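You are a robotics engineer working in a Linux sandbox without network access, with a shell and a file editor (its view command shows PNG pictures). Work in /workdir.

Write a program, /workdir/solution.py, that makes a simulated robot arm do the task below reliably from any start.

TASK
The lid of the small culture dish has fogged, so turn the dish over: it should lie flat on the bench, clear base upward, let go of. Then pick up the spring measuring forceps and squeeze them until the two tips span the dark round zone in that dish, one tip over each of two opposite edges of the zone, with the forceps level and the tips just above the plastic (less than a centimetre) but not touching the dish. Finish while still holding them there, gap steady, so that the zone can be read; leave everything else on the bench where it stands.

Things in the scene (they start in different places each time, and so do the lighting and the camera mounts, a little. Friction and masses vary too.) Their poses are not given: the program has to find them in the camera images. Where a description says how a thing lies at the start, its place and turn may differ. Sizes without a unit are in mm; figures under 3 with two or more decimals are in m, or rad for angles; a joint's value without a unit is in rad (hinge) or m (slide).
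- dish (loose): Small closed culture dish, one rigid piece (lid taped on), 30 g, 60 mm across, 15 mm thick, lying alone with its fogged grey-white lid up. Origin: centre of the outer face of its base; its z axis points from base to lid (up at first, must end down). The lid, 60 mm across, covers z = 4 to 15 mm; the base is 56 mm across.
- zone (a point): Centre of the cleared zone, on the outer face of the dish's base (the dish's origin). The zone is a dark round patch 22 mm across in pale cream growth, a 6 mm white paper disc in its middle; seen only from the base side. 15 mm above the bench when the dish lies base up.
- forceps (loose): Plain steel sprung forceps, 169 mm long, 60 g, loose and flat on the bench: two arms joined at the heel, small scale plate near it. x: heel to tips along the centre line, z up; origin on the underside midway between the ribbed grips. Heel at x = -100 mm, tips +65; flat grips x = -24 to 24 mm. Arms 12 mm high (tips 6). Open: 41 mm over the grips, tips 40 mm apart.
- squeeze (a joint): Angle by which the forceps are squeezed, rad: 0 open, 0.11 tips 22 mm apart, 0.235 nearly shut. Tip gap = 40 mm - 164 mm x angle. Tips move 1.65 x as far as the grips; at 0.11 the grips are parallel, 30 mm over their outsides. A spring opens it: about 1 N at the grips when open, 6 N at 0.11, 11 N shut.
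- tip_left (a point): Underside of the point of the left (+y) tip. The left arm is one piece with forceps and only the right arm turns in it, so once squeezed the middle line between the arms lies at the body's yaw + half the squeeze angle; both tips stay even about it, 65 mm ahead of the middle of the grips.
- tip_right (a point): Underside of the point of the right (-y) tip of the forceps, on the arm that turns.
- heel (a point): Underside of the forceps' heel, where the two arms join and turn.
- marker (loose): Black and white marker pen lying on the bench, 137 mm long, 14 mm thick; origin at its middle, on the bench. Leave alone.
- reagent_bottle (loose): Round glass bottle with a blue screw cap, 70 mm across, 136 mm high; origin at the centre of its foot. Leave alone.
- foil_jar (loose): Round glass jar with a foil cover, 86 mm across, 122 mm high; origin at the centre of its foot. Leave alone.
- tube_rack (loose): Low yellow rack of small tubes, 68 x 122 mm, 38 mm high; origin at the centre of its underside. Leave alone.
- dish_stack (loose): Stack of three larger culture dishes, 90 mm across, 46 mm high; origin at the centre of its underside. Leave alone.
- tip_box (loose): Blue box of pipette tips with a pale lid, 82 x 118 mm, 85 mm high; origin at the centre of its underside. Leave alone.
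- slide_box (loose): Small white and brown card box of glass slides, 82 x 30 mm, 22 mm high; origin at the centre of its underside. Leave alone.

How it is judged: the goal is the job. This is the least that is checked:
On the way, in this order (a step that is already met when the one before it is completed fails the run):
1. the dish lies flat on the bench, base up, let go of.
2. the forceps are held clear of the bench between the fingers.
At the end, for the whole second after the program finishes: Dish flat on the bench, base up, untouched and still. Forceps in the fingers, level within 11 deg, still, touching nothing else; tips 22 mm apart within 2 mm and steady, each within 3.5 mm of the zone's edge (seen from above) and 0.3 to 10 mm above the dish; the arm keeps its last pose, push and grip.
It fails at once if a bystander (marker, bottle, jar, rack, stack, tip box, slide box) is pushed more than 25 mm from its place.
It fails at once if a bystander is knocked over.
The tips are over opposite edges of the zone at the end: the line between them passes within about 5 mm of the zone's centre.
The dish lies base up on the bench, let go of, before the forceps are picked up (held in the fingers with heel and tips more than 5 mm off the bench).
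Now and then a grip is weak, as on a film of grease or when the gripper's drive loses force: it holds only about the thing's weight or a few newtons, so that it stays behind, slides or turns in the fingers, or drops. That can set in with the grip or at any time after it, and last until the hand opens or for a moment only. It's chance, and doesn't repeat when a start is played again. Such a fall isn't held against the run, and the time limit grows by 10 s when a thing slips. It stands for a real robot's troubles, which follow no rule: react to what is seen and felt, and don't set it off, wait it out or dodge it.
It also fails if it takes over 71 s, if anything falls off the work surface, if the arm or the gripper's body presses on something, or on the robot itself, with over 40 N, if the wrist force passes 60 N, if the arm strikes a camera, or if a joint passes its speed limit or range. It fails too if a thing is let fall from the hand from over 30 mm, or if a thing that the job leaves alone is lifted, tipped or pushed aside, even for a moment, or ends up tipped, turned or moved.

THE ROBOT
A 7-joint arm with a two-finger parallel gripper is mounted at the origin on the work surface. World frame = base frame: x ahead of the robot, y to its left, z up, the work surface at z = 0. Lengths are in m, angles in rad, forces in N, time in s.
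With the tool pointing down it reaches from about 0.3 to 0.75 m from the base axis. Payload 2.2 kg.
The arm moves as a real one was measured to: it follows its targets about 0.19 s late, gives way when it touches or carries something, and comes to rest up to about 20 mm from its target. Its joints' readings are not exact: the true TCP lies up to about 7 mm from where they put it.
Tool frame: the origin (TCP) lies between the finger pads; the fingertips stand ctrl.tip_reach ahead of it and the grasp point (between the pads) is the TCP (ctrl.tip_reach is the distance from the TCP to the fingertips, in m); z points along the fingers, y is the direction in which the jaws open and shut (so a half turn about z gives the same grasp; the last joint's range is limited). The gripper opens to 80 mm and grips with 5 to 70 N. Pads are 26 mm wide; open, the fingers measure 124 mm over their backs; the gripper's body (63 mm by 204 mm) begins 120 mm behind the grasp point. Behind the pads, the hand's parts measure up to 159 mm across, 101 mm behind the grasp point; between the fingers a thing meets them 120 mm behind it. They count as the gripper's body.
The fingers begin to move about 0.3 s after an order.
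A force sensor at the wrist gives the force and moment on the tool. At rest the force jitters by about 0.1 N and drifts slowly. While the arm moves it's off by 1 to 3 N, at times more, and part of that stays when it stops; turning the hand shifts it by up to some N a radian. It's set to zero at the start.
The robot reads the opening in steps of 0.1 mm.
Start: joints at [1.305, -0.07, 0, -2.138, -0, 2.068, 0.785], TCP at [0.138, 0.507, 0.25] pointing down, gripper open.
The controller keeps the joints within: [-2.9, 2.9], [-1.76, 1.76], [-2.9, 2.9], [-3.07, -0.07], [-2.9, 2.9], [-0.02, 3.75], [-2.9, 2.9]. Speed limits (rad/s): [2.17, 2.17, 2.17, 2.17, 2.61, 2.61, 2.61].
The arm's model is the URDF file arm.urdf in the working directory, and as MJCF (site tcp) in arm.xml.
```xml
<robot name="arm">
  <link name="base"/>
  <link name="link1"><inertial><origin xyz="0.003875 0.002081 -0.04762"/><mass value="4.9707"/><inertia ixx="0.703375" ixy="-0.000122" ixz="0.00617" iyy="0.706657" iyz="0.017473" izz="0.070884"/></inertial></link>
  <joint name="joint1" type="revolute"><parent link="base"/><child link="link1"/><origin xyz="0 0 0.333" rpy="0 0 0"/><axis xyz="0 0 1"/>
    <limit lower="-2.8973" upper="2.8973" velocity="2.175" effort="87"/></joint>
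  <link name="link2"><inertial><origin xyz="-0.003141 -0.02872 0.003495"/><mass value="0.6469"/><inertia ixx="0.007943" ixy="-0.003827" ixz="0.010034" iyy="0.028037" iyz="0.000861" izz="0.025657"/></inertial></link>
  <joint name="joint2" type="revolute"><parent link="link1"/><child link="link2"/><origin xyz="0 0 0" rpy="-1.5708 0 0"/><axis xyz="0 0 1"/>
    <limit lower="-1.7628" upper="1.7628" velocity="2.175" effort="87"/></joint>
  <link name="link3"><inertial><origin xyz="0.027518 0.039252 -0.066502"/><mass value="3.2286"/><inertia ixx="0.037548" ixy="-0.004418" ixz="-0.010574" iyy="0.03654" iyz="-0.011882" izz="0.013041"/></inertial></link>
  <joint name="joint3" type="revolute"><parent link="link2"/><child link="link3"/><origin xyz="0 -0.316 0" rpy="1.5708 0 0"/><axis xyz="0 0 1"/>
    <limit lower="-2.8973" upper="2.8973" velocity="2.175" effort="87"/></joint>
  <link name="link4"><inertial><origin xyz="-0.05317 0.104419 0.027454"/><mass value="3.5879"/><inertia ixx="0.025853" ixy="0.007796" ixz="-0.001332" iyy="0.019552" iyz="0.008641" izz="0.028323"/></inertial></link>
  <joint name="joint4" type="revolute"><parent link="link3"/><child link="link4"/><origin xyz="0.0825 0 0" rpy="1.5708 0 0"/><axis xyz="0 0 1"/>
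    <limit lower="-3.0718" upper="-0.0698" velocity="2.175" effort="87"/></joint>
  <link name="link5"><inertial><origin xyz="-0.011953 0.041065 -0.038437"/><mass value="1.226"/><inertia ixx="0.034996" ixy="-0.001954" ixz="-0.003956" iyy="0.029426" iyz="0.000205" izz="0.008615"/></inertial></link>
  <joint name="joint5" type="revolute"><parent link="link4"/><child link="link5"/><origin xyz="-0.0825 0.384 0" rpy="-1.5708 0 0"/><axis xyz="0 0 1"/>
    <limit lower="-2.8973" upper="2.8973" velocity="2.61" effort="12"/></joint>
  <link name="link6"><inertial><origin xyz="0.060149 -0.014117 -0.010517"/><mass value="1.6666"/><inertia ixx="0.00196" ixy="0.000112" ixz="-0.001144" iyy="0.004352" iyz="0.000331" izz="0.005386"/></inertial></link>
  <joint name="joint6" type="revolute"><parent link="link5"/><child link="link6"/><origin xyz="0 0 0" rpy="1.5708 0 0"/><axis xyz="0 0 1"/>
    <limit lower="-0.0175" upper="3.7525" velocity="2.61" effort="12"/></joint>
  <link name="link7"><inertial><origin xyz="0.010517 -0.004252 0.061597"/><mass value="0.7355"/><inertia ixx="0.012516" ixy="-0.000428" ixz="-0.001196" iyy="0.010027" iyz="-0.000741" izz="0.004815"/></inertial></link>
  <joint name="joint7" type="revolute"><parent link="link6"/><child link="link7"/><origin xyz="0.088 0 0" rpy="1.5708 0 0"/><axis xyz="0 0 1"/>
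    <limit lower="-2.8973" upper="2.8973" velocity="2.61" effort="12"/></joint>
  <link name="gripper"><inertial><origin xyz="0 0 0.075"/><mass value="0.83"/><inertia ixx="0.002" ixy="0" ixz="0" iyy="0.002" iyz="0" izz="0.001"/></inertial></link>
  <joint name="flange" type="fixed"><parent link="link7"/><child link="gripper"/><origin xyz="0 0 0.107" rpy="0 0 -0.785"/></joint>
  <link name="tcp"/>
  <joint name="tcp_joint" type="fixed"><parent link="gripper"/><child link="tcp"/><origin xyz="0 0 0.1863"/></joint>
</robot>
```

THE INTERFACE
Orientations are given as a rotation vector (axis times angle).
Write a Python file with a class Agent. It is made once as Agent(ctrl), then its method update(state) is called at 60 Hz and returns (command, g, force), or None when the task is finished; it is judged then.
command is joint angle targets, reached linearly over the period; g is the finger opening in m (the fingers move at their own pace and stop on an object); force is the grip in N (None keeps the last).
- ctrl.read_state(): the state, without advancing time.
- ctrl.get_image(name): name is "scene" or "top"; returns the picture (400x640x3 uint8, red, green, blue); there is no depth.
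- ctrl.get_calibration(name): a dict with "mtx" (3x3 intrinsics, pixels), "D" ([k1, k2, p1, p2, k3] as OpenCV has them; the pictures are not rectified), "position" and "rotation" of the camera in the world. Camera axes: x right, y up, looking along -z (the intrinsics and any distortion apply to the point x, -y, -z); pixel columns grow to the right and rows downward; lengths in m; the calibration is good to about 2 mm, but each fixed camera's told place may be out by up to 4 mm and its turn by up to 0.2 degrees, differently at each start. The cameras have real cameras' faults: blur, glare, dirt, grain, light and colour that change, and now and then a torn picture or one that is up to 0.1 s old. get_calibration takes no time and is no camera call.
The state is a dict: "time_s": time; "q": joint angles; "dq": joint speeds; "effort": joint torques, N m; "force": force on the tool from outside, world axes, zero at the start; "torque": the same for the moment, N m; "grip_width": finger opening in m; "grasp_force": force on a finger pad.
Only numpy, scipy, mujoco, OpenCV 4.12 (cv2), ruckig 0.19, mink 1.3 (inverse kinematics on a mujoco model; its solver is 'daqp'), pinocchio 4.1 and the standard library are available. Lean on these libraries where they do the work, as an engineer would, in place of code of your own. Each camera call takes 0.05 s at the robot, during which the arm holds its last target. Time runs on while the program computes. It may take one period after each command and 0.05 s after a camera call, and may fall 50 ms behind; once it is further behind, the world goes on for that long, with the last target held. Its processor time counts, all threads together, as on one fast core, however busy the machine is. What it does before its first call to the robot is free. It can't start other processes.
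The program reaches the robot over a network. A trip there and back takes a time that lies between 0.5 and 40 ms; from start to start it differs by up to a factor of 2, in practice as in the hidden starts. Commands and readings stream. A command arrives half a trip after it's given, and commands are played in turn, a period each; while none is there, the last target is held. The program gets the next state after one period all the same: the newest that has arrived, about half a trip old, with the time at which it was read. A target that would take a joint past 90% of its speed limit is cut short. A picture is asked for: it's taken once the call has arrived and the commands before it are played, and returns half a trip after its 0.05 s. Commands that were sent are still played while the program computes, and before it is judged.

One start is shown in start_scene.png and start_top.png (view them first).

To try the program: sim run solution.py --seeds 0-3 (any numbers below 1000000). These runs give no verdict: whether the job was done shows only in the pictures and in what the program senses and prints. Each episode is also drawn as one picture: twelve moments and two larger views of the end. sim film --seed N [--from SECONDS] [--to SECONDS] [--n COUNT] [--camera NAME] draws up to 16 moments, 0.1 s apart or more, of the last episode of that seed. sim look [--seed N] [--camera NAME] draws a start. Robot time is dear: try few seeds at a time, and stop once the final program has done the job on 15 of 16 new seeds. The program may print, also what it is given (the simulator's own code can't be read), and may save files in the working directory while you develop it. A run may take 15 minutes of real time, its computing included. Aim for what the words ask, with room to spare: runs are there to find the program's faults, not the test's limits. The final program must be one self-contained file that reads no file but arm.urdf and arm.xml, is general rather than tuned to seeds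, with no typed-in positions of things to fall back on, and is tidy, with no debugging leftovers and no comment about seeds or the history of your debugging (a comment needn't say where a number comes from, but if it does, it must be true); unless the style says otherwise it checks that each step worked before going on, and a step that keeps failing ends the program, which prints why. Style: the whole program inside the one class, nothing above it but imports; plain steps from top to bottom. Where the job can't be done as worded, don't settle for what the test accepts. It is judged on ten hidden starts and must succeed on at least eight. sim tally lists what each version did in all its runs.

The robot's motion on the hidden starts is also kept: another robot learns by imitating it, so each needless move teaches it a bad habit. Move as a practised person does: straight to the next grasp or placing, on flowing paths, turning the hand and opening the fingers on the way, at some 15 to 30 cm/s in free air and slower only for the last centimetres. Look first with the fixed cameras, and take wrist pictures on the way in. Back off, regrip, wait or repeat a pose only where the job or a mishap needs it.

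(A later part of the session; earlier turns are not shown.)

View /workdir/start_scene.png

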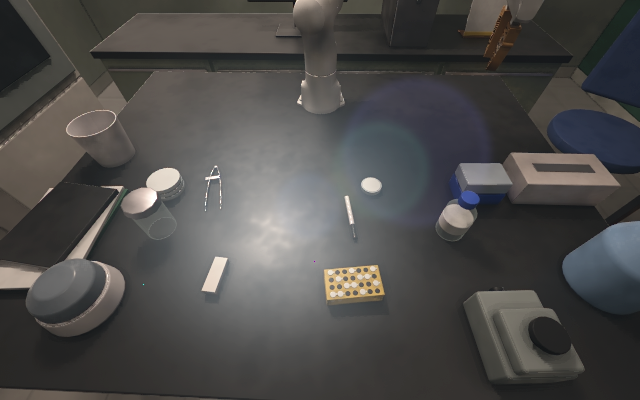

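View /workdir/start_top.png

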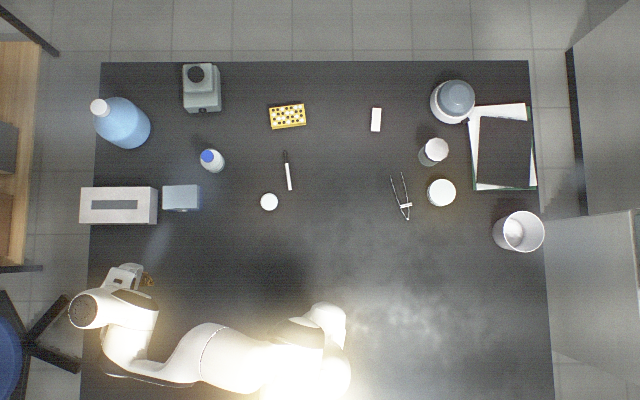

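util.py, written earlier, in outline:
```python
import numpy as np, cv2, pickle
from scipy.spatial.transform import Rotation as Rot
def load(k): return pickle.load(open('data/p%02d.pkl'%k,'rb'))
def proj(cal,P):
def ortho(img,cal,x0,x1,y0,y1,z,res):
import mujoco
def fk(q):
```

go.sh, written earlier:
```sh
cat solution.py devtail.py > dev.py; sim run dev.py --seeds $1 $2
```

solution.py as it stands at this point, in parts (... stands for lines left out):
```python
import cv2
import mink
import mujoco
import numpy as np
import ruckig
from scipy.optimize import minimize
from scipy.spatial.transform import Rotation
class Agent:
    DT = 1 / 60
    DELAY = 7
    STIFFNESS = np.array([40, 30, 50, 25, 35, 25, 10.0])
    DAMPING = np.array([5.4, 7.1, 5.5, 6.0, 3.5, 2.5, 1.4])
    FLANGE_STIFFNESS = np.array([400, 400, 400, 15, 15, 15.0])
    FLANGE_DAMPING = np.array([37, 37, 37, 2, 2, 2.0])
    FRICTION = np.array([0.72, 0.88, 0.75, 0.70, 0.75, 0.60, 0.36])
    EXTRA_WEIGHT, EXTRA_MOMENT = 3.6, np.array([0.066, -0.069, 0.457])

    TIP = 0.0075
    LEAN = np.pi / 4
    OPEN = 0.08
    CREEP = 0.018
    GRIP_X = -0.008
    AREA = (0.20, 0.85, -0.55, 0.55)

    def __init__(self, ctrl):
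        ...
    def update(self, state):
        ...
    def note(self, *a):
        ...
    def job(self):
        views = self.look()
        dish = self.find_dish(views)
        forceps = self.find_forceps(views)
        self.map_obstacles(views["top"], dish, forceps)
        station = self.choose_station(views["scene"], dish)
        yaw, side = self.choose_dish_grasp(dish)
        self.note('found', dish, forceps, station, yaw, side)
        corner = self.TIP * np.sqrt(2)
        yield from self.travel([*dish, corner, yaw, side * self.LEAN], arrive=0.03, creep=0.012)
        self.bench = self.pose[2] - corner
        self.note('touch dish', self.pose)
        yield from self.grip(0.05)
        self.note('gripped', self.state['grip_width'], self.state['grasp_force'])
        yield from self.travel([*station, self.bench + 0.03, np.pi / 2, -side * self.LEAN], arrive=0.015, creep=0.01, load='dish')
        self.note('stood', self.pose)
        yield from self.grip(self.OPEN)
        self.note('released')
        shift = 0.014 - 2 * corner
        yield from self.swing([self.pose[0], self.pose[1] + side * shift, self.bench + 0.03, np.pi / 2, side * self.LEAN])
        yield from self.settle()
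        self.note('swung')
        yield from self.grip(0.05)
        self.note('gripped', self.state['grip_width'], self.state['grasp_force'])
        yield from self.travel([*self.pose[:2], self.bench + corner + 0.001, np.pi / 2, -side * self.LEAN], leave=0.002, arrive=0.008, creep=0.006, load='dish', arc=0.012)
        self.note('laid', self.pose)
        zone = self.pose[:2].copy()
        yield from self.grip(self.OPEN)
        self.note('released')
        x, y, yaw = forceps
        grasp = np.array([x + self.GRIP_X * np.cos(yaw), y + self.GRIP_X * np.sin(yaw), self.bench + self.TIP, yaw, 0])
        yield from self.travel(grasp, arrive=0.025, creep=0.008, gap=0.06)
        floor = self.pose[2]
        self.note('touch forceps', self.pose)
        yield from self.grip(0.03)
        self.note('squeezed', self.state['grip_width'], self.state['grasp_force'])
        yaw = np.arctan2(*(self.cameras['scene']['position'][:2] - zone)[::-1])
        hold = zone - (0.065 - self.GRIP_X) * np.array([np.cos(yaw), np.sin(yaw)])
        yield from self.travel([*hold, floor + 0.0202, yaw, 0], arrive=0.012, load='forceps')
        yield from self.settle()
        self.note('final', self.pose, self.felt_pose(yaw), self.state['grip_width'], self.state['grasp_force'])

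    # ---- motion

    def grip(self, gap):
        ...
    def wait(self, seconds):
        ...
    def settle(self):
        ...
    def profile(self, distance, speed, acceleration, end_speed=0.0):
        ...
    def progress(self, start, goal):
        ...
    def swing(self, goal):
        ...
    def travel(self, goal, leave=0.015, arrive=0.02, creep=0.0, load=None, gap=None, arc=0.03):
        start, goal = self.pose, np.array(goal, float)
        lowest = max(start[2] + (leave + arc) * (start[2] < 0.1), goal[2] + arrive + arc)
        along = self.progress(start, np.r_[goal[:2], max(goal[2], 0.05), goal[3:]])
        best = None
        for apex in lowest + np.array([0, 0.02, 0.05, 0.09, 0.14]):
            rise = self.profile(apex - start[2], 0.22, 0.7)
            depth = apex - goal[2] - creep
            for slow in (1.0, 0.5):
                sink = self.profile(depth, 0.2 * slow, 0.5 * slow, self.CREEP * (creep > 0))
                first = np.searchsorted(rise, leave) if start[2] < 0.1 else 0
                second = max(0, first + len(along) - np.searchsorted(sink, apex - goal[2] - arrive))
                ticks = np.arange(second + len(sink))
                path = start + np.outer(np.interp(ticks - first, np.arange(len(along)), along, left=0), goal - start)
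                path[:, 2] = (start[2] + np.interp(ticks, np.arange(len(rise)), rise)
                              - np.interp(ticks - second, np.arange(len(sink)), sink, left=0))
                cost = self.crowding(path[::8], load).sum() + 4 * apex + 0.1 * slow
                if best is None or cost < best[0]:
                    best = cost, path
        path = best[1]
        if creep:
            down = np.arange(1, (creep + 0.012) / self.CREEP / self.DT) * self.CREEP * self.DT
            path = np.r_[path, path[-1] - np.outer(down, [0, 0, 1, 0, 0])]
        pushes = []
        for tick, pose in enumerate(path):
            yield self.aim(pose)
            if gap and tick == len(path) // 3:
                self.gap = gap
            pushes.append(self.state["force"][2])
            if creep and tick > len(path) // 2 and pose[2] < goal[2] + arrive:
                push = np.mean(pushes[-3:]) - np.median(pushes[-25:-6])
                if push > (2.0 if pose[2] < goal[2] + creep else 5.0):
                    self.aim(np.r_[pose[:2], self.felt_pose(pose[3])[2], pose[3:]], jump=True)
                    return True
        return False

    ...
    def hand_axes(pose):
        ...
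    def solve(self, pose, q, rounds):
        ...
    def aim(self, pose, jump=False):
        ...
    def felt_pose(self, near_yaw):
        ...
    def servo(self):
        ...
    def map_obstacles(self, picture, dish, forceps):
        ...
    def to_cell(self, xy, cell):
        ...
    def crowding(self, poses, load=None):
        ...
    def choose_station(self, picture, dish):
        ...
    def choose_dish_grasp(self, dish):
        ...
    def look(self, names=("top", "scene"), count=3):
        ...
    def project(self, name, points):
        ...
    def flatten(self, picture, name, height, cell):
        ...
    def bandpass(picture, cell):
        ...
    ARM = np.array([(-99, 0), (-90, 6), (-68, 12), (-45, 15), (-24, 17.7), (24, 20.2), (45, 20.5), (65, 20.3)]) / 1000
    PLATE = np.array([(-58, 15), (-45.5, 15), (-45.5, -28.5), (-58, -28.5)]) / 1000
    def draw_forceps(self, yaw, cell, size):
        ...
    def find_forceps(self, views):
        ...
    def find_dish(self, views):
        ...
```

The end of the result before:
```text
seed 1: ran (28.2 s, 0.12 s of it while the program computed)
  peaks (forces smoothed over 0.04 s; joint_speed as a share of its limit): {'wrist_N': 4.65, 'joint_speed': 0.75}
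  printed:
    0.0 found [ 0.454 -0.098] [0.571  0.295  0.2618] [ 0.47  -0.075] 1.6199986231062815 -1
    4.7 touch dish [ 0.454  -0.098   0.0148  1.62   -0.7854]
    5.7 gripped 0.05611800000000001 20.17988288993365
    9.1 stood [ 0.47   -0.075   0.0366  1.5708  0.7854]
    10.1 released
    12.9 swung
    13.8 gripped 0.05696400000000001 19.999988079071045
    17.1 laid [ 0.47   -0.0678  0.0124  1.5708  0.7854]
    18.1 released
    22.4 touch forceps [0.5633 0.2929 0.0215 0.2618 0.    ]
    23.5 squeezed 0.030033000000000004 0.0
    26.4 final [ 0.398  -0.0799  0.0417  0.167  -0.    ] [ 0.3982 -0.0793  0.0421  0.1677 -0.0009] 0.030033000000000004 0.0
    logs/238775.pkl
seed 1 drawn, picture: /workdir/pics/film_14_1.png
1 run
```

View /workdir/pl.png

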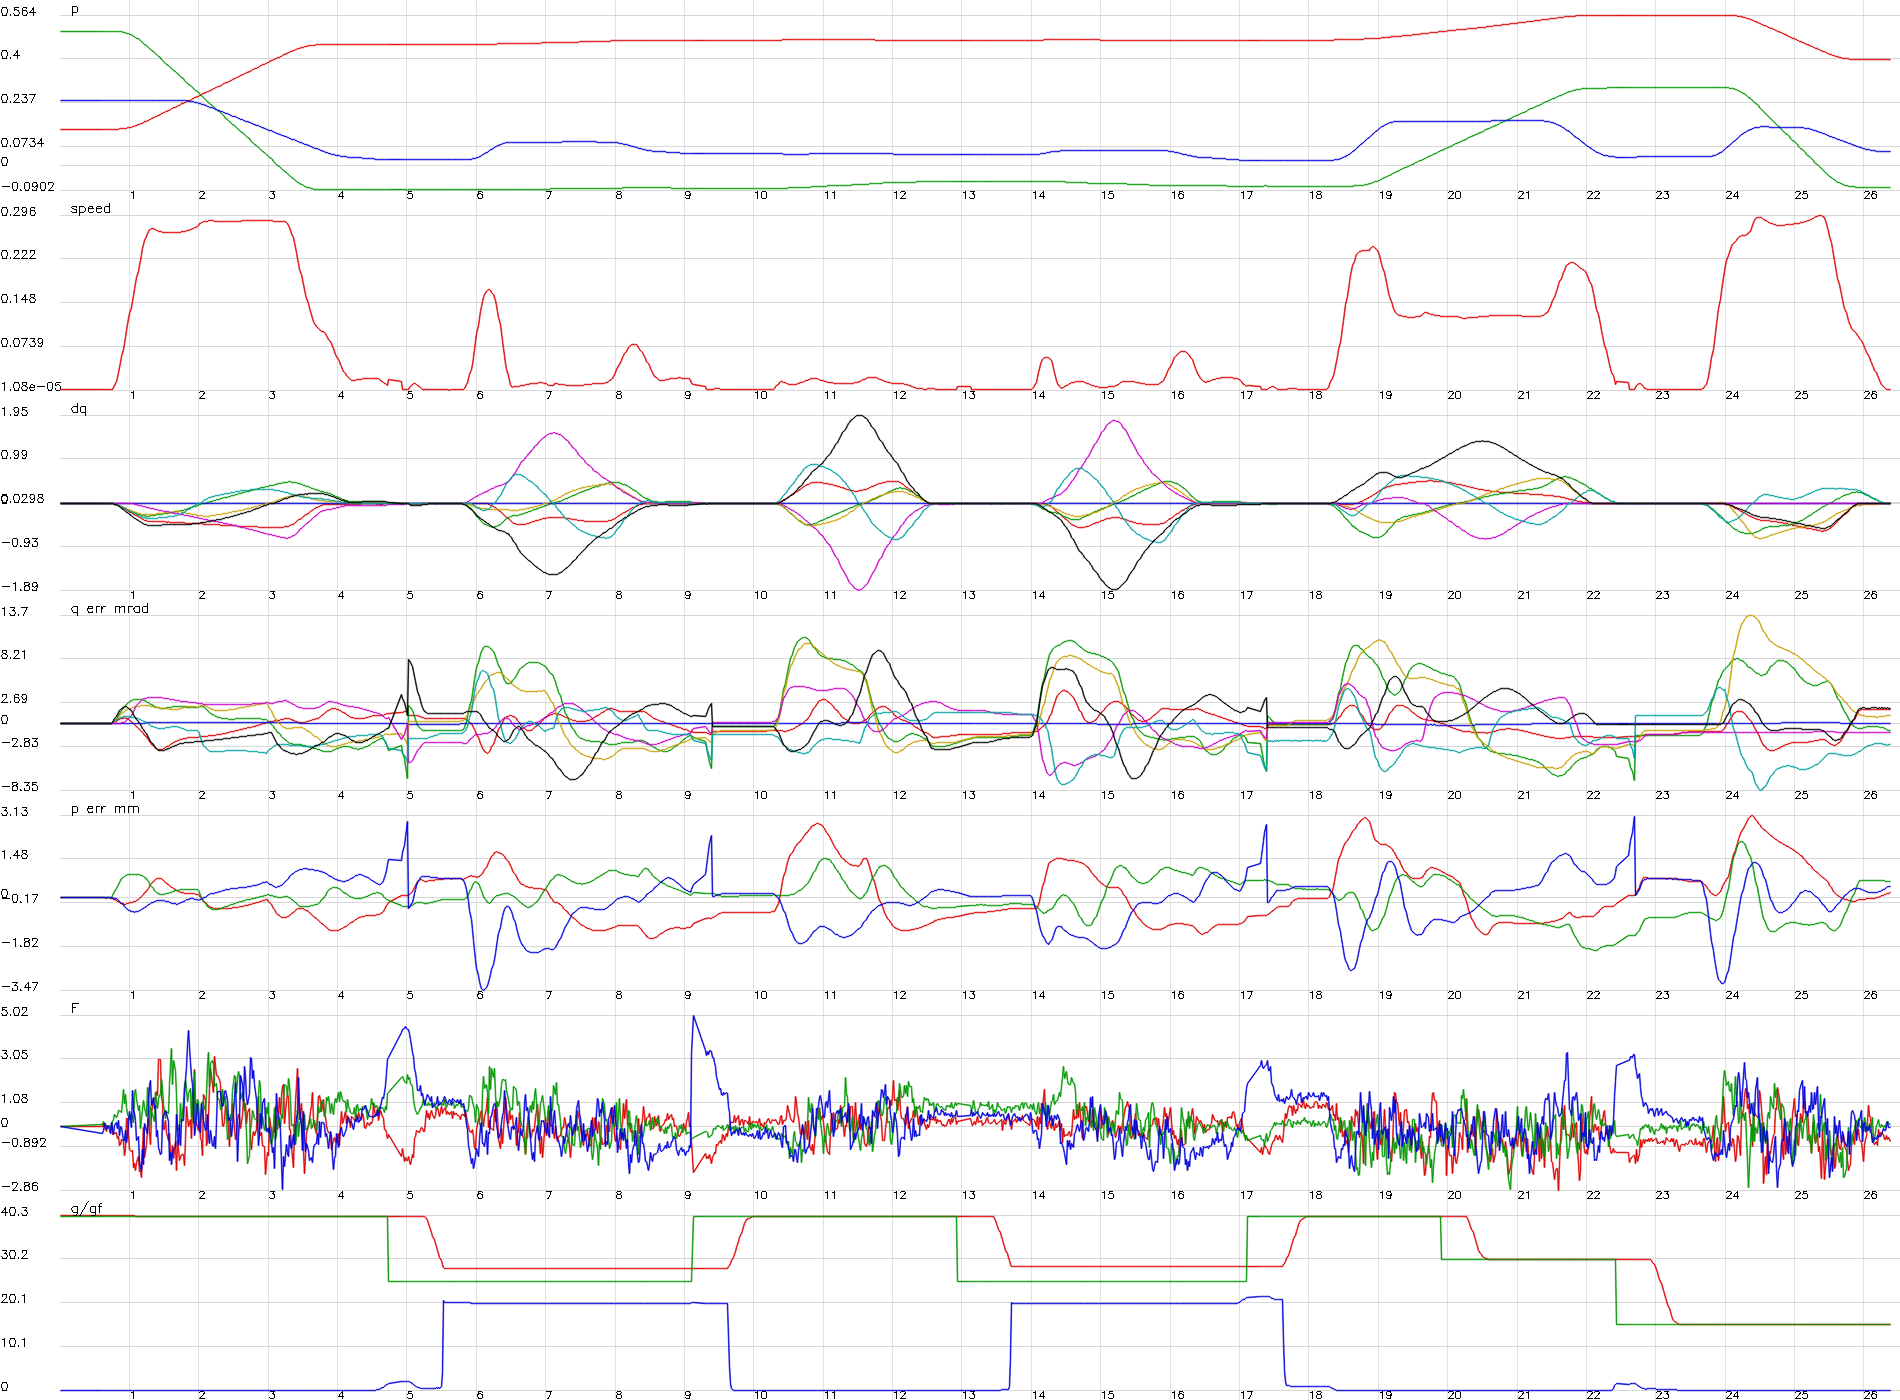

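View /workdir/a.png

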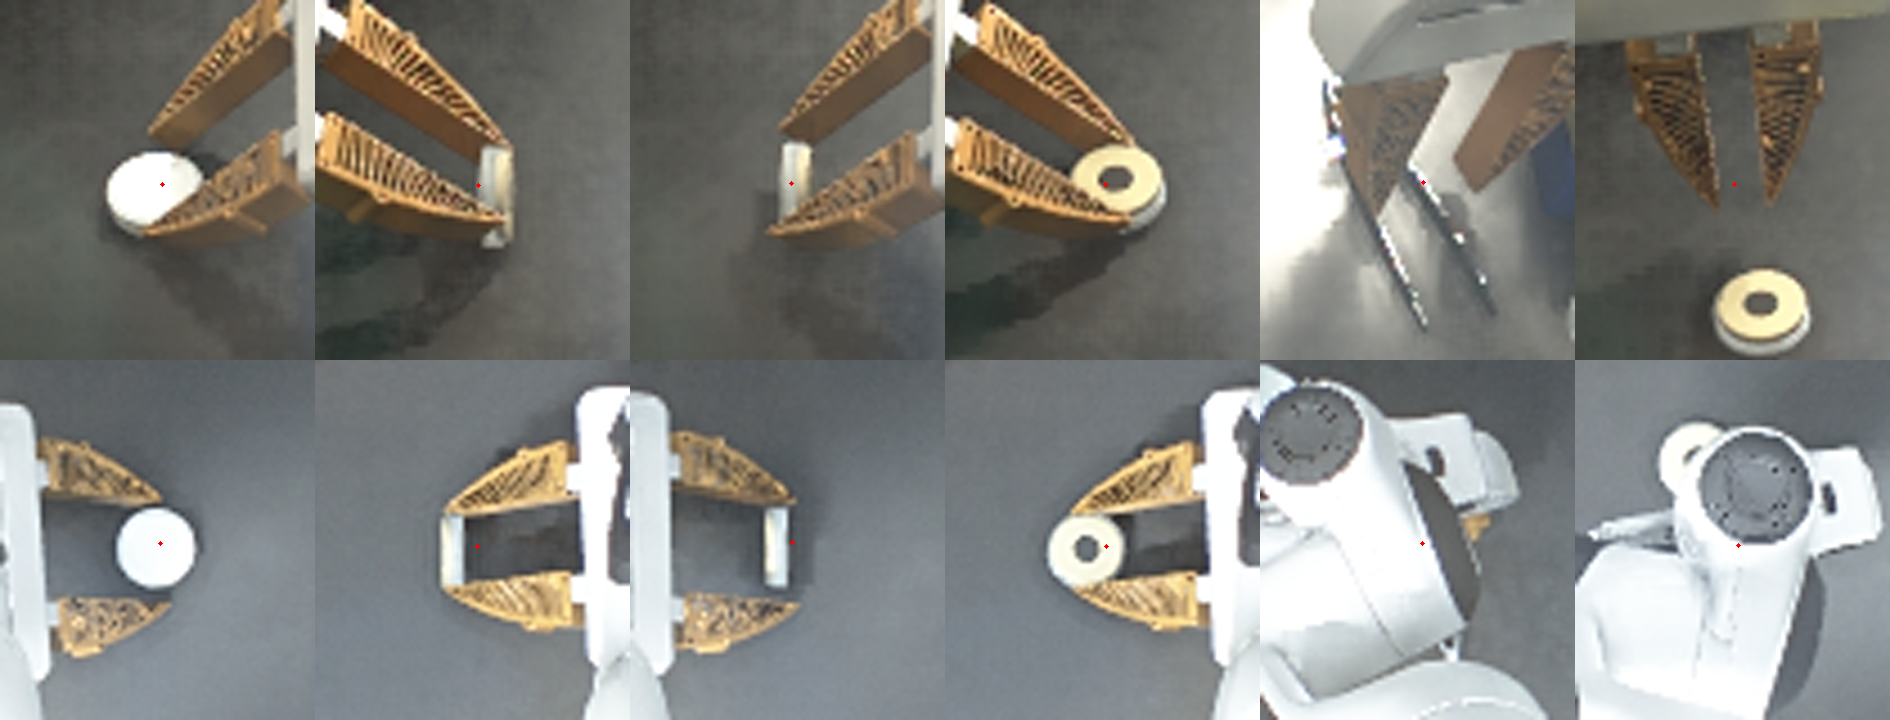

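```bash
cd /workdir; cat > fing.py <<'E'
from util import *
from scipy.optimize import least_squares
import glob,sys
S=[]
log,ims,cal=pickle.load(open('ident.pkl','rb'))
for i,(st,a,b) in enumerate(ims):
    S.append((st,a,cal[0]))
    if i>1: S.append((st,b,cal[1]))
L=pickle.load(open('logs/238775.pkl','rb'))
for n,st,pose,im in L['snaps']:
    if n!='touch forceps': S.append((st,im['scene'][0],L['cams']['scene']))
    if n not in('touch forceps','final'): S.append((st,im['top'][0],L['cams']['top']))
Z=np.array([0,.025,.05,.075,.1])
def render(st,cl,par,sh,o,n):
    p,R=fk(st['q']); im=np.zeros((n*6,n*6),np.uint8); th=par[:5]; w=np.interp(Z,[0,.1],par[5:7]); g=st['grip_width']/2+par[7]
    for s in (1,-1):
        P=np.array([(a*w[i],s*(g+b*th[i]),.019+par[8]-Z[i]) for i in range(5) for a in(1,-1) for b in(0,1)])
        uv=(proj(cl,p+P@R.T)+sh-o+.5)*6-.5
        cv2.fillConvexPoly(im,cv2.convexHull(np.int32(np.round(uv*16))),255,cv2.LINE_AA,4)
    return cv2.GaussianBlur(cv2.resize(im,(n,n),interpolation=cv2.INTER_AREA).astype(np.float32)/255,(0,0),.9)
D=[]
for st,im,cl in S:
    p,R=fk(st['q']); n=60; o=proj(cl,p-.015*R[:,2]).astype(int)-n//2; c=im[o[1]:o[1]+n,o[0]:o[0]+n].astype(np.float32)
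    c=cv2.GaussianBlur(c,(0,0),.6); f=(c[...,0]-c[...,1]-.2*(c[...,1]-c[...,2]))/(c.mean(2)+40); f-=np.median(f); f=(f/np.percentile(f,92)).clip(0,1)
    D.append((st,cl,o,n,f,c))
def res(x):
    return np.concatenate([(render(st,cl,x[:9]*1e-3,x[9+2*i:11+2*i],o,n)-f).ravel() for i,(st,cl,o,n,f,c) in enumerate(D)]+[[3*x[8]]])
x=np.r_[2,14,24,30,32,7.5,13,0,0,np.zeros(2*len(D))]
for it in range(12):
    r=res(x); J=np.array([(res(x+.3*e)-res(x-.3*e))/.6 for e in np.eye(len(x))]).T; x=x-np.linalg.solve(J.T@J+.05*np.eye(len(x)),J.T@r)
print(x[:9].round(1)); print(np.c_[x[9:].reshape(-1,2).round(2),[d[1]['position'][2]>1 for d in D]])
o=[np.vstack([c/255,np.dstack([f,render(st,cl,x[:9]*1e-3,x[9+2*i:11+2*i],o,n),f])]) for i,(st,cl,o,n,f,c) in enumerate(D)]
o+=[o[0]*0]*(18-len(o))
cv2.imwrite('a.png',cv2.resize(np.vstack([np.hstack(o[:9]),np.hstack(o[9:18])])[...,::-1]*255,None,fx=3.5,fy=3.5))
E
python fing.py
```

View /workdir/a.png

```text
[ 8.5 19.8 29.3 38.8 41.5 12.3 11.8 -0.5 -0.1]
[[ 0.67 -2.15  0.  ]
 [ 0.64 -1.93  0.  ]
 [-2.93 -2.72  0.  ]
 [-1.99  0.86  1.  ]
 [ 2.86 -2.44  0.  ]
 [-3.85  2.13  1.  ]
 [ 2.9  -2.69  0.  ]
 [-4.04  2.12  1.  ]
 [ 2.58 -1.58  0.  ]
 [-3.51  1.98  1.  ]
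 [-2.82 -2.08  0.  ]
 [-2.01  0.43  1.  ]
 [ 2.79 -1.78  0.  ]
 [-3.93  2.12  1.  ]
 [-2.58 -2.11  0.  ]
 [-2.12  0.42  1.  ]
 [ 0.67 -1.77  0.  ]]
[ WARN:0@3.341] global loadsave.cpp:1063 imwrite_ Unsupported depth image for selected encoder is fallbacked to CV_8U.
```

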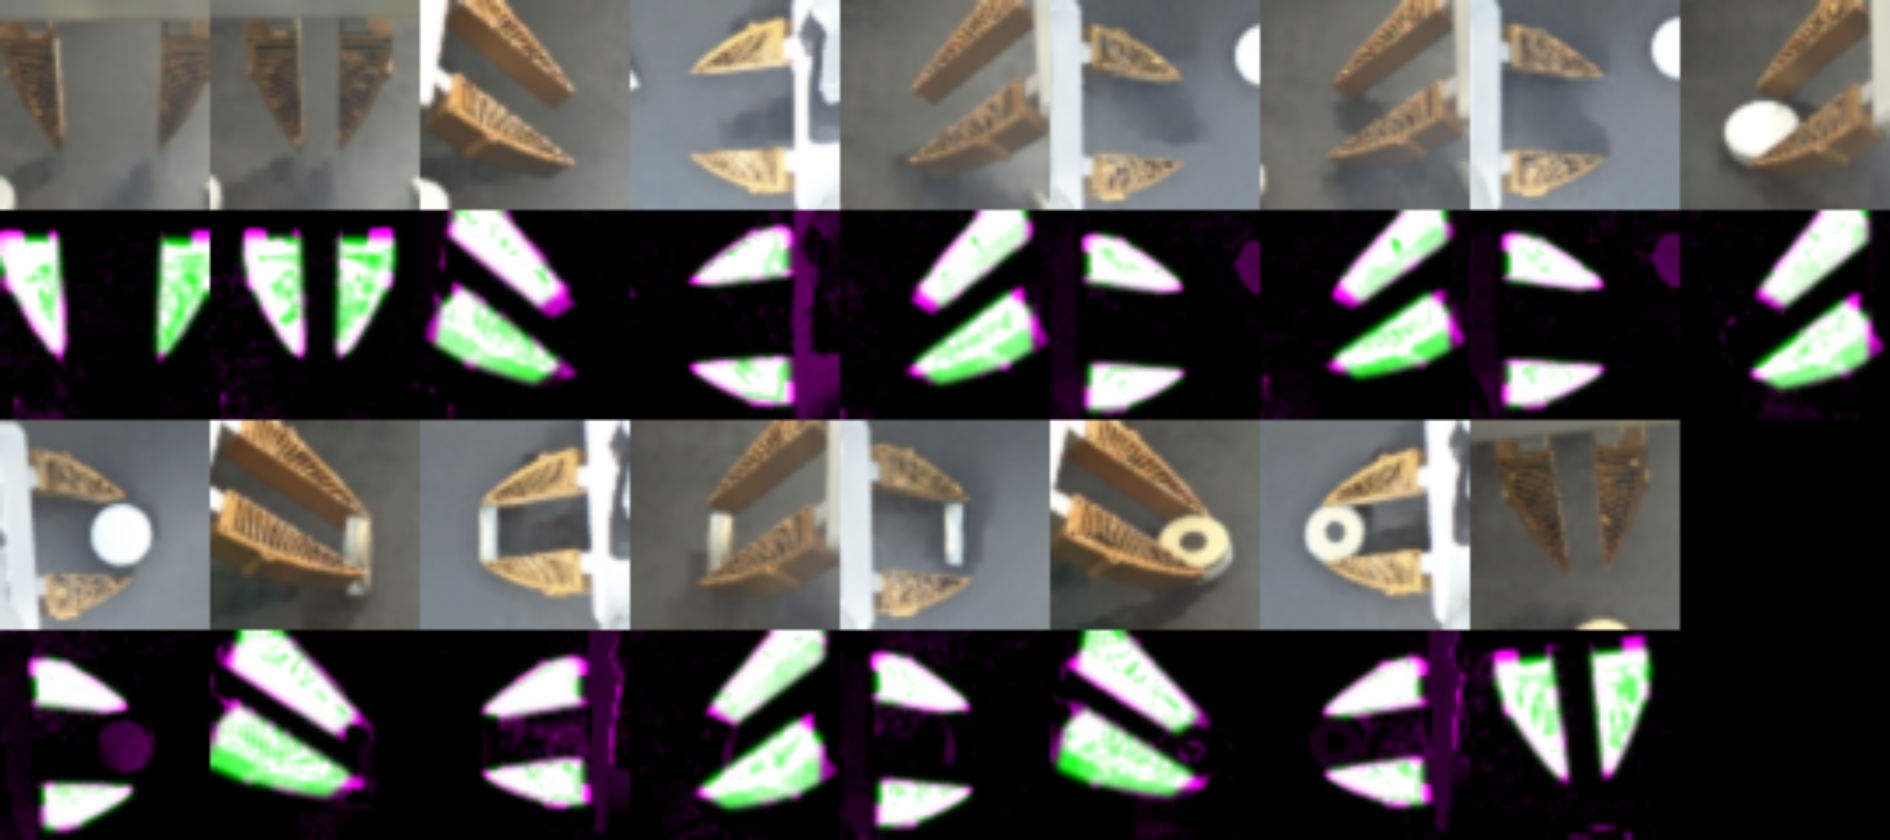

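```bash
cd /workdir; python - <<'E'
s=open('fing.py').read()
s=s.replace("Z=np.array([0,.025,.05,.075,.1])","Z=np.array([0,.025,.05,.075,.115])")
s=s.replace("return np.concatenate([(render(st,cl,x[:9]*1e-3,x[9+2*i:11+2*i],o,n)-f).ravel() for i,(st,cl,o,n,f,c) in enumerate(D)]+[[3*x[8]]])",
"return np.concatenate([((render(st,cl,x[:9]*1e-3,x[9+2*i:11+2*i],o,n)-f)*W[i]).ravel() for i,(st,cl,o,n,f,c) in enumerate(D)]+[[10*x[8],3*(x[0]-2),x[4]-x[3]-5]])")
s=s.replace("def res(x):","""W=[]
for st,cl,o,n,f,c in D:
    p,R=fk(st['q']); P=np.array([(a,b,z) for a in(-.02,.02) for b in(-.09,.09) for z in(.04,-.04)]); w=np.zeros((n,n),np.float32); cv2.fillConvexPoly(w,cv2.convexHull(np.int32(proj(cl,p+P@R.T)-o)),1); W.append(w)
def res(x):""").replace("(f/np.percentile(f,92))","(f/np.percentile(f,90))").replace("7.5,13,0,0","13,13,0,0").replace("range(12)","range(20)")
open('fing.py','w').write(s)
E
python fing.py
```

View /workdir/a.png

```text
[ 2.1 16.2 24.8 37.5 43.3 12.  10.4 -0.6 -0. ]
[[ 0.67 -0.05  0.  ]
 [ 0.79  0.32  0.  ]
 [-0.17 -0.75  0.  ]
 [-4.74  1.14  1.  ]
 [ 0.57 -0.82  0.  ]
 [-2.1   2.35  1.  ]
 [ 0.65 -1.2   0.  ]
 [-2.02  2.34  1.  ]
 [ 0.9  -0.37  0.  ]
 [-1.94  2.04  1.  ]
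 [-0.49 -0.68  0.  ]
 [-4.49  0.8   1.  ]
 [ 1.12 -0.65  0.  ]
 [-2.35  2.35  1.  ]
 [-0.35 -0.84  0.  ]
 [-4.56  0.79  1.  ]
 [ 1.01  0.45  0.  ]]
[ WARN:0@5.700] global loadsave.cpp:1063 imwrite_ Unsupported depth image for selected encoder is fallbacked to CV_8U.
```

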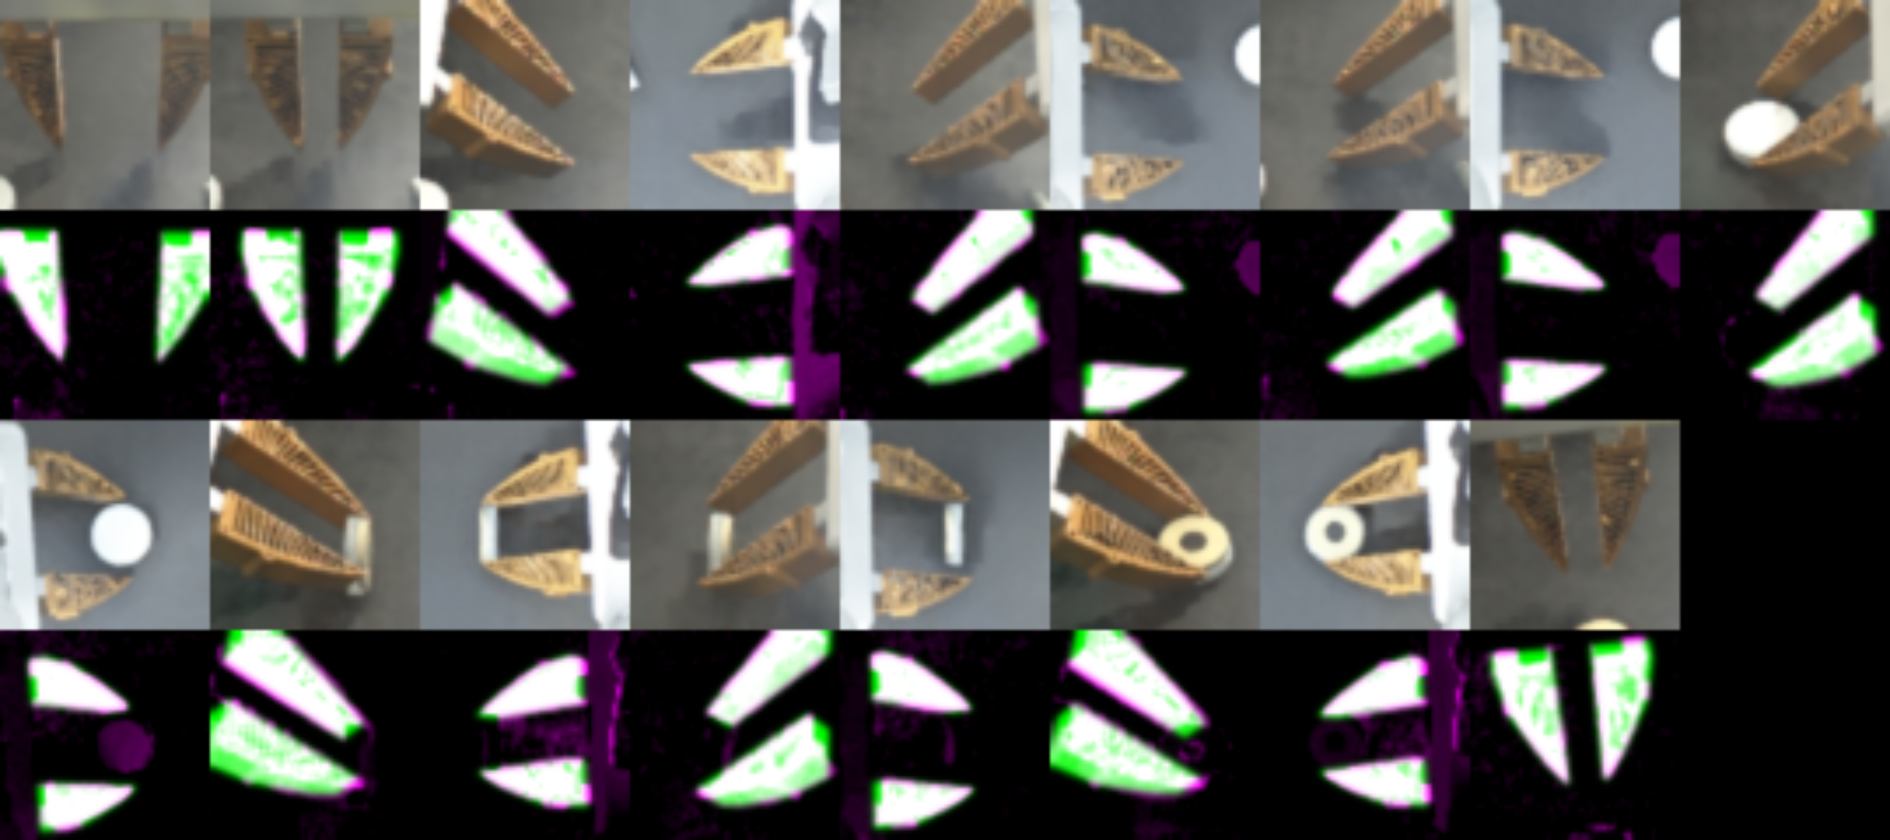

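```bash
cd /workdir; python - <<'E'
s=open('solution.py').read()
s=s.replace("TIP = 0.0075","TIP = 0.0125")
s=s.replace("""        yield from self.travel([*dish, corner, yaw, side * self.LEAN], arrive=0.03, creep=0.012)
""","""        yield from self.travel([*dish, corner + 0.028, yaw, side * self.LEAN], arrive=0.005)
        yield from self.wait(0.15)
        views = self.look(count=1)
        offsets = [self.hand_offset(views[n], n) for n in views]
        self.note('offsets', offsets)
        offset = (offsets[0][0] + offsets[1][0]) / 2
        yield from self.travel([*(dish - offset), corner, yaw, side * self.LEAN], leave=0, arc=0, arrive=0.018, creep=0.008)
""")
s=s.replace("""        yield from self.travel(grasp, arrive=0.025, creep=0.008, gap=0.06)
""","""        grasp[:2] -= offsets[0][0]
        yield from self.travel(grasp + [0, 0, 0.025, 0, 0], arrive=0.005, gap=0.06)
        yield from self.wait(0.15)
        views = self.look(count=1)
        offset = self.hand_offset(views['scene'], 'scene')
        self.note('offset', offset)
        grasp[:2] -= offset[0] - offsets[1][0]
        yield from self.travel(grasp, leave=0, arc=0, arrive=0.015, creep=0.007)
""")
s=s.replace("""        self.note('gripped', self.state['grip_width'], self.state['grasp_force'])
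        yield from self.travel([*station""","""        self.note('gripped', self.state['grip_width'], self.state['grasp_force'])
        for self.force in (5, 10, 20, 40, 10):
            yield from self.wait(0.7)
            self.note('flex', self.state['grip_width'], self.state['grasp_force'])
        yield from self.travel([*station""")
s=s.replace("""        yield from self.grip(0.03)""","""        self.force = 30
        yield from self.grip(0.03)""")
s=s.replace("""self.felt_pose(yaw), self.state['grip_width'], self.state['grasp_force'])
""","""self.felt_pose(yaw), self.state['grip_width'], self.state['grasp_force'])
        yield from self.wait(0.1)
        yield from self.travel([self.pose[0] - 0.05, self.pose[1], floor, yaw, 0], leave=0, arc=0, arrive=0.02, creep=0.007)
        self.note('floor diff', self.pose[2] - floor)
""")
s=s.replace("""        lowest = max(start[2] + (leave""","""        lowest = 1e-4 + max(start[2] + (leave""")
s+='''
    FINGER = np.array([(0, 2), (25, 16), (50, 25), (75, 36), (112, 41)]) / 1000

    def window(self, name, points, margin):
        pixels = self.project(name, points).reshape(-1, 2)
        low = np.clip(np.floor(pixels.min(0)).astype(int) - margin, 0, (630, 390))
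        return low, np.clip(np.ceil(pixels.max(0)).astype(int) + margin, low + 10, (640, 400))

    def silhouette(self, name, solids, low, high):
        picture = np.zeros(4 * (high - low)[::-1], np.uint8)
        for corners in np.int32(np.round((self.project(name, solids) - low) * 64 + 24)):
            cv2.fillConvexPoly(picture, cv2.convexHull(corners), 255, cv2.LINE_AA, 4)
        return cv2.resize(picture, high - low, interpolation=cv2.INTER_AREA) / np.float32(255)

    def fingers(self):
        pose, half = self.felt_pose(self.pose[3]), self.state["grip_width"] / 2
        corners = [[(x, side * (half + y), self.TIP - back) for back, thick in self.FINGER for x in (-0.012, 0.012) for y in (0, thick)]
                   for side in (1, -1)]
        return pose[:3] + np.array(corners) @ self.hand_axes(pose).T

    def hand_offset(self, picture, name):
        fingers = self.fingers()
        low, high = self.window(name, fingers[:, :12], 4)
        drawn = cv2.GaussianBlur(self.silhouette(name, fingers, low, high), (0, 0), 0.9)
        red, green, blue = cv2.split(cv2.GaussianBlur(picture, (0, 0), 0.6))
        orange = (red - green - 0.2 * (green - blue)) / ((red + green + blue) / 3 + 40)
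        seen = cv2.getRectSubPix(orange, high - low + 16, (low + high - 1) / 2)
        scores = cv2.resize(cv2.matchTemplate(seen, drawn, cv2.TM_CCOEFF_NORMED), None, fx=15, fy=15, interpolation=cv2.INTER_LANCZOS4)
        _, score, _, best = cv2.minMaxLoc(scores)
        pixels = self.project(name, fingers[:, :12].mean((0, 1)) + np.array([(0, 0, 0), (0.001, 0, 0), (0, 0.001, 0)]))
        return np.linalg.solve((pixels[1:] - pixels[0]).T, (np.array(best) - 7) / 15 - 8) / 1000, score
'''
open('solution.py','w').write(s)
E
rm logs/*; sh go.sh 2-5; cat > fin.py <<'E'
from util import *
import glob,sys
rows=[]
for f in sorted(glob.glob('logs/*.pkl'))[:int(sys.argv[1]) if len(sys.argv)>1 else 6]:
  L=pickle.load(open(f,'rb')); o=[]
  for n,st,pose,ims in L['snaps']:
    cam='top' if n in('touch dish','swung') else 'scene'
    cl=L['cams'][cam]; u,v=proj(cl,pose[:3]).astype(int); u0,v0=u-30,v-30+10*(n=='final')
    z=cv2.resize(ims[cam][0][v0:v0+60,u0:u0+60],None,fx=5,fy=5,interpolation=cv2.INTER_CUBIC); o.append(z)
  o=(o+[o[0]*0]*6)[:6]; rows.append(np.hstack(o)); cv2.putText(rows[-1],f,(0,15),0,.5,(255,255,0))
cv2.imwrite('a.png',np.vstack(rows)[...,::-1])
E
python fin.py
```

View /workdir/a.png

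```text
seed 2: ran (37.19 s, 0.15 s of it while the program computed)
  peaks (forces smoothed over 0.04 s; joint_speed as a share of its limit): {'wrist_N': 5.91, 'joint_speed': 0.75}
  printed:
    0.0 found [0.61  0.127] [ 0.583  -0.248  -1.0472] [0.47  0.125] 2.0378601708876714 1
    4.7 offsets [(array([0.0043, 0.0079]), 0.7957886457443237), (array([0.0009, 0.0149]), 0.7688369154930115)]
    6.5 touch dish [0.6074 0.1156 0.0163 2.0379 0.7854]
    7.4 gripped 0.056823000000000005 20.484055476263165
    8.1 flex 0.05865600000000001 2.425069283567609
    8.8 flex 0.05865600000000001 2.4258561072178964
    9.5 flex 0.05865600000000001 2.4255074541400745
    10.2 flex 0.05865600000000001 2.425559106924311
    10.9 flex 0.05865600000000001 2.425499169972909
    15.2 stood [ 0.47    0.125   0.0167  1.5708 -0.7854]
    16.3 released
    19.2 swung
    20.3 gripped 0.050055 0.0
    23.5 laid [ 0.47    0.1036  0.0172  1.5708 -0.7854]
    24.5 released
    27.1 offset (array([0.025 , 0.0273]), 0.5110297203063965)
    28.6 touch forceps [ 0.5506 -0.2614  0.014  -1.0472 -0.    ]
    29.6 squeezed 0.030033000000000004 1.311656420075451
    33.5 final [ 0.3975  0.1122  0.0342 -0.1177 -0.    ] [ 0.398   0.1119  0.0349 -0.118   0.0004] 0.030033000000000004 0.0
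    35.9 floor diff -0.0010446274574011268
    logs/248451.pkl
seed 3: ran (38.65 s, 0.21 s of it while the program computed)
  peaks (forces smoothed over 0.04 s; joint_speed as a share of its limit): {'wrist_N': 9.68, 'joint_speed': 0.75}
  printed:
    0.0 found [ 0.538 -0.248] [ 0.436   0.208  -0.3491] [ 0.485 -0.05 ] 1.4006595258784331 -1
    4.9 offsets [(array([-0.0031, -0.0048]), 0.9165627956390381), (array([ 0.009 , -0.0051]), 0.6658342480659485)]
    6.5 touch dish [ 0.535  -0.2431  0.0196  1.4007 -0.7854]
    7.4 gripped 0.056682 20.202028179337503
    8.1 flex 0.05781000000000001 5.505976786153042
    8.8 flex 0.05738700000000001 10.348100608607638
    9.5 flex 0.056682 20.236790480848867
    10.2 flex 0.055695 40.21592229161797
    10.9 flex 0.05738700000000001 10.616930993091955
    14.0 stood [ 0.485  -0.05    0.0369  1.5708  0.7854]
    15.1 released
    18.0 swung
    18.9 gripped 0.057528 10.000037848949432
    22.2 laid [ 0.485  -0.0286  0.0161  1.5708  0.7854]
    23.2 released
    29.8 offset (array([ 0.    , -0.0004]), 0.9178716540336609)
    31.5 touch forceps [ 0.4406  0.2108  0.0135 -0.3491  0.    ]
    32.6 squeezed 0.030174000000000003 5.826491753105074
    34.9 final [ 0.4124 -0.0367  0.0337  0.1105  0.    ] [ 0.4124 -0.0365  0.0333  0.1134 -0.0017] 0.030174000000000003 5.378011465072632
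    37.3 floor diff -3.238004370984676e-05
    logs/261714.pkl
seed 4: ran (33.02 s, 0.15 s of it while the program computed)
  peaks (forces smoothed over 0.04 s; joint_speed as a share of its limit): {'wrist_N': 6.23, 'joint_speed': 0.75}
  printed:
    0.0 found [0.589 0.247] [ 0.499  -0.197  -0.2618] [0.485 0.125] 1.7060763842207296 1
    3.5 offsets [(array([-0.005,  0.007]), 0.9446089863777161), (array([-0.0051,  0.0063]), 0.8744946718215942)]
    5.3 touch dish [0.5941 0.2404 0.0166 1.7061 0.7854]
    6.2 gripped 0.05696400000000001 20.374754428630695
    6.9 flex 0.05781000000000001 5.1947562875869835
    7.6 flex 0.05696400000000001 10.206302900278388
    8.3 flex 0.055554000000000006 20.203110557962418
    9.0 flex 0.054426 29.78538105163068
    9.7 flex 0.05696400000000001 10.264834873566429
    12.9 stood [ 0.485   0.125   0.0322  1.5708 -0.7854]
    13.9 released
    16.8 swung
    17.7 gripped 0.056682 9.99996542930603
    20.8 laid [ 0.485   0.1036  0.0176  1.5708 -0.7854]
    21.8 released
    24.2 offset (array([-0.0041,  0.0031]), 0.9305031895637512)
    25.7 touch forceps [ 0.4953 -0.1986  0.0137 -0.2618  0.    ]
    26.7 squeezed 0.030174000000000003 6.725765955554834
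    29.4 final [ 0.4124  0.1111  0.0339 -0.1026  0.    ] [ 0.4123  0.1104  0.0341 -0.102  -0.0012] 0.030174000000000003 5.943675711750984
    31.7 floor diff -0.0004080357306080369
    logs/239421.pkl
seed 5: ran (39.08 s, 0.15 s of it while the program computed)
  peaks (forces smoothed over 0.04 s; joint_speed as a share of its limit): {'wrist_N': 8.05, 'joint_speed': 0.77}
  printed:
    0.0 found [ 0.472 -0.071] [ 0.562   0.127  -0.6981] [ 0.47  -0.025] 1.4214920002595677 -1
    4.2 offsets [(array([-0.0052,  0.0008]), 0.9372903108596802), (array([-0.0021,  0.0014]), 0.6628577709197998)]
    5.8 touch dish [ 0.4757 -0.0721  0.0191  1.4215 -0.7854]
    6.8 gripped 0.05696400000000001 20.19939930520195
    7.5 flex 0.057951 5.429932133529292
    8.2 flex 0.057528 10.292511294910582
    8.9 flex 0.05696400000000001 20.208509519552535
    9.6 flex 0.056259 40.19524270339744
    10.3 flex 0.057528 10.50422174147901
    13.9 stood [ 0.47   -0.025   0.0302  1.5708  0.7854]
    14.9 released
    17.8 swung
    18.8 gripped 0.057528 9.99999538064003
    22.1 laid [ 0.47   -0.0036  0.016   1.5708  0.7854]
    23.1 released
    30.4 offset (array([-0.0044,  0.0026]), 0.6390589475631714)
    32.0 touch forceps [ 0.5634  0.1301  0.0143 -0.6981  0.    ]
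    33.1 squeezed 0.030174000000000003 6.533892983570695
    35.3 final [ 0.3971 -0.0078  0.0345  0.0564  0.    ] [ 0.3971 -0.0078  0.0343  0.0582 -0.0017] 0.030174000000000003 5.662641003727913
    37.7 floor diff -0.000937652961605322
    logs/247690.pkl
seed 2 drawn, picture: /workdir/pics/film_18_2.png
seed 3 drawn, picture: /workdir/pics/film_18_3.png
seed 4 drawn, picture: /workdir/pics/film_18_4.png
seed 5 drawn, picture: /workdir/pics/film_18_5.png
4 run
```

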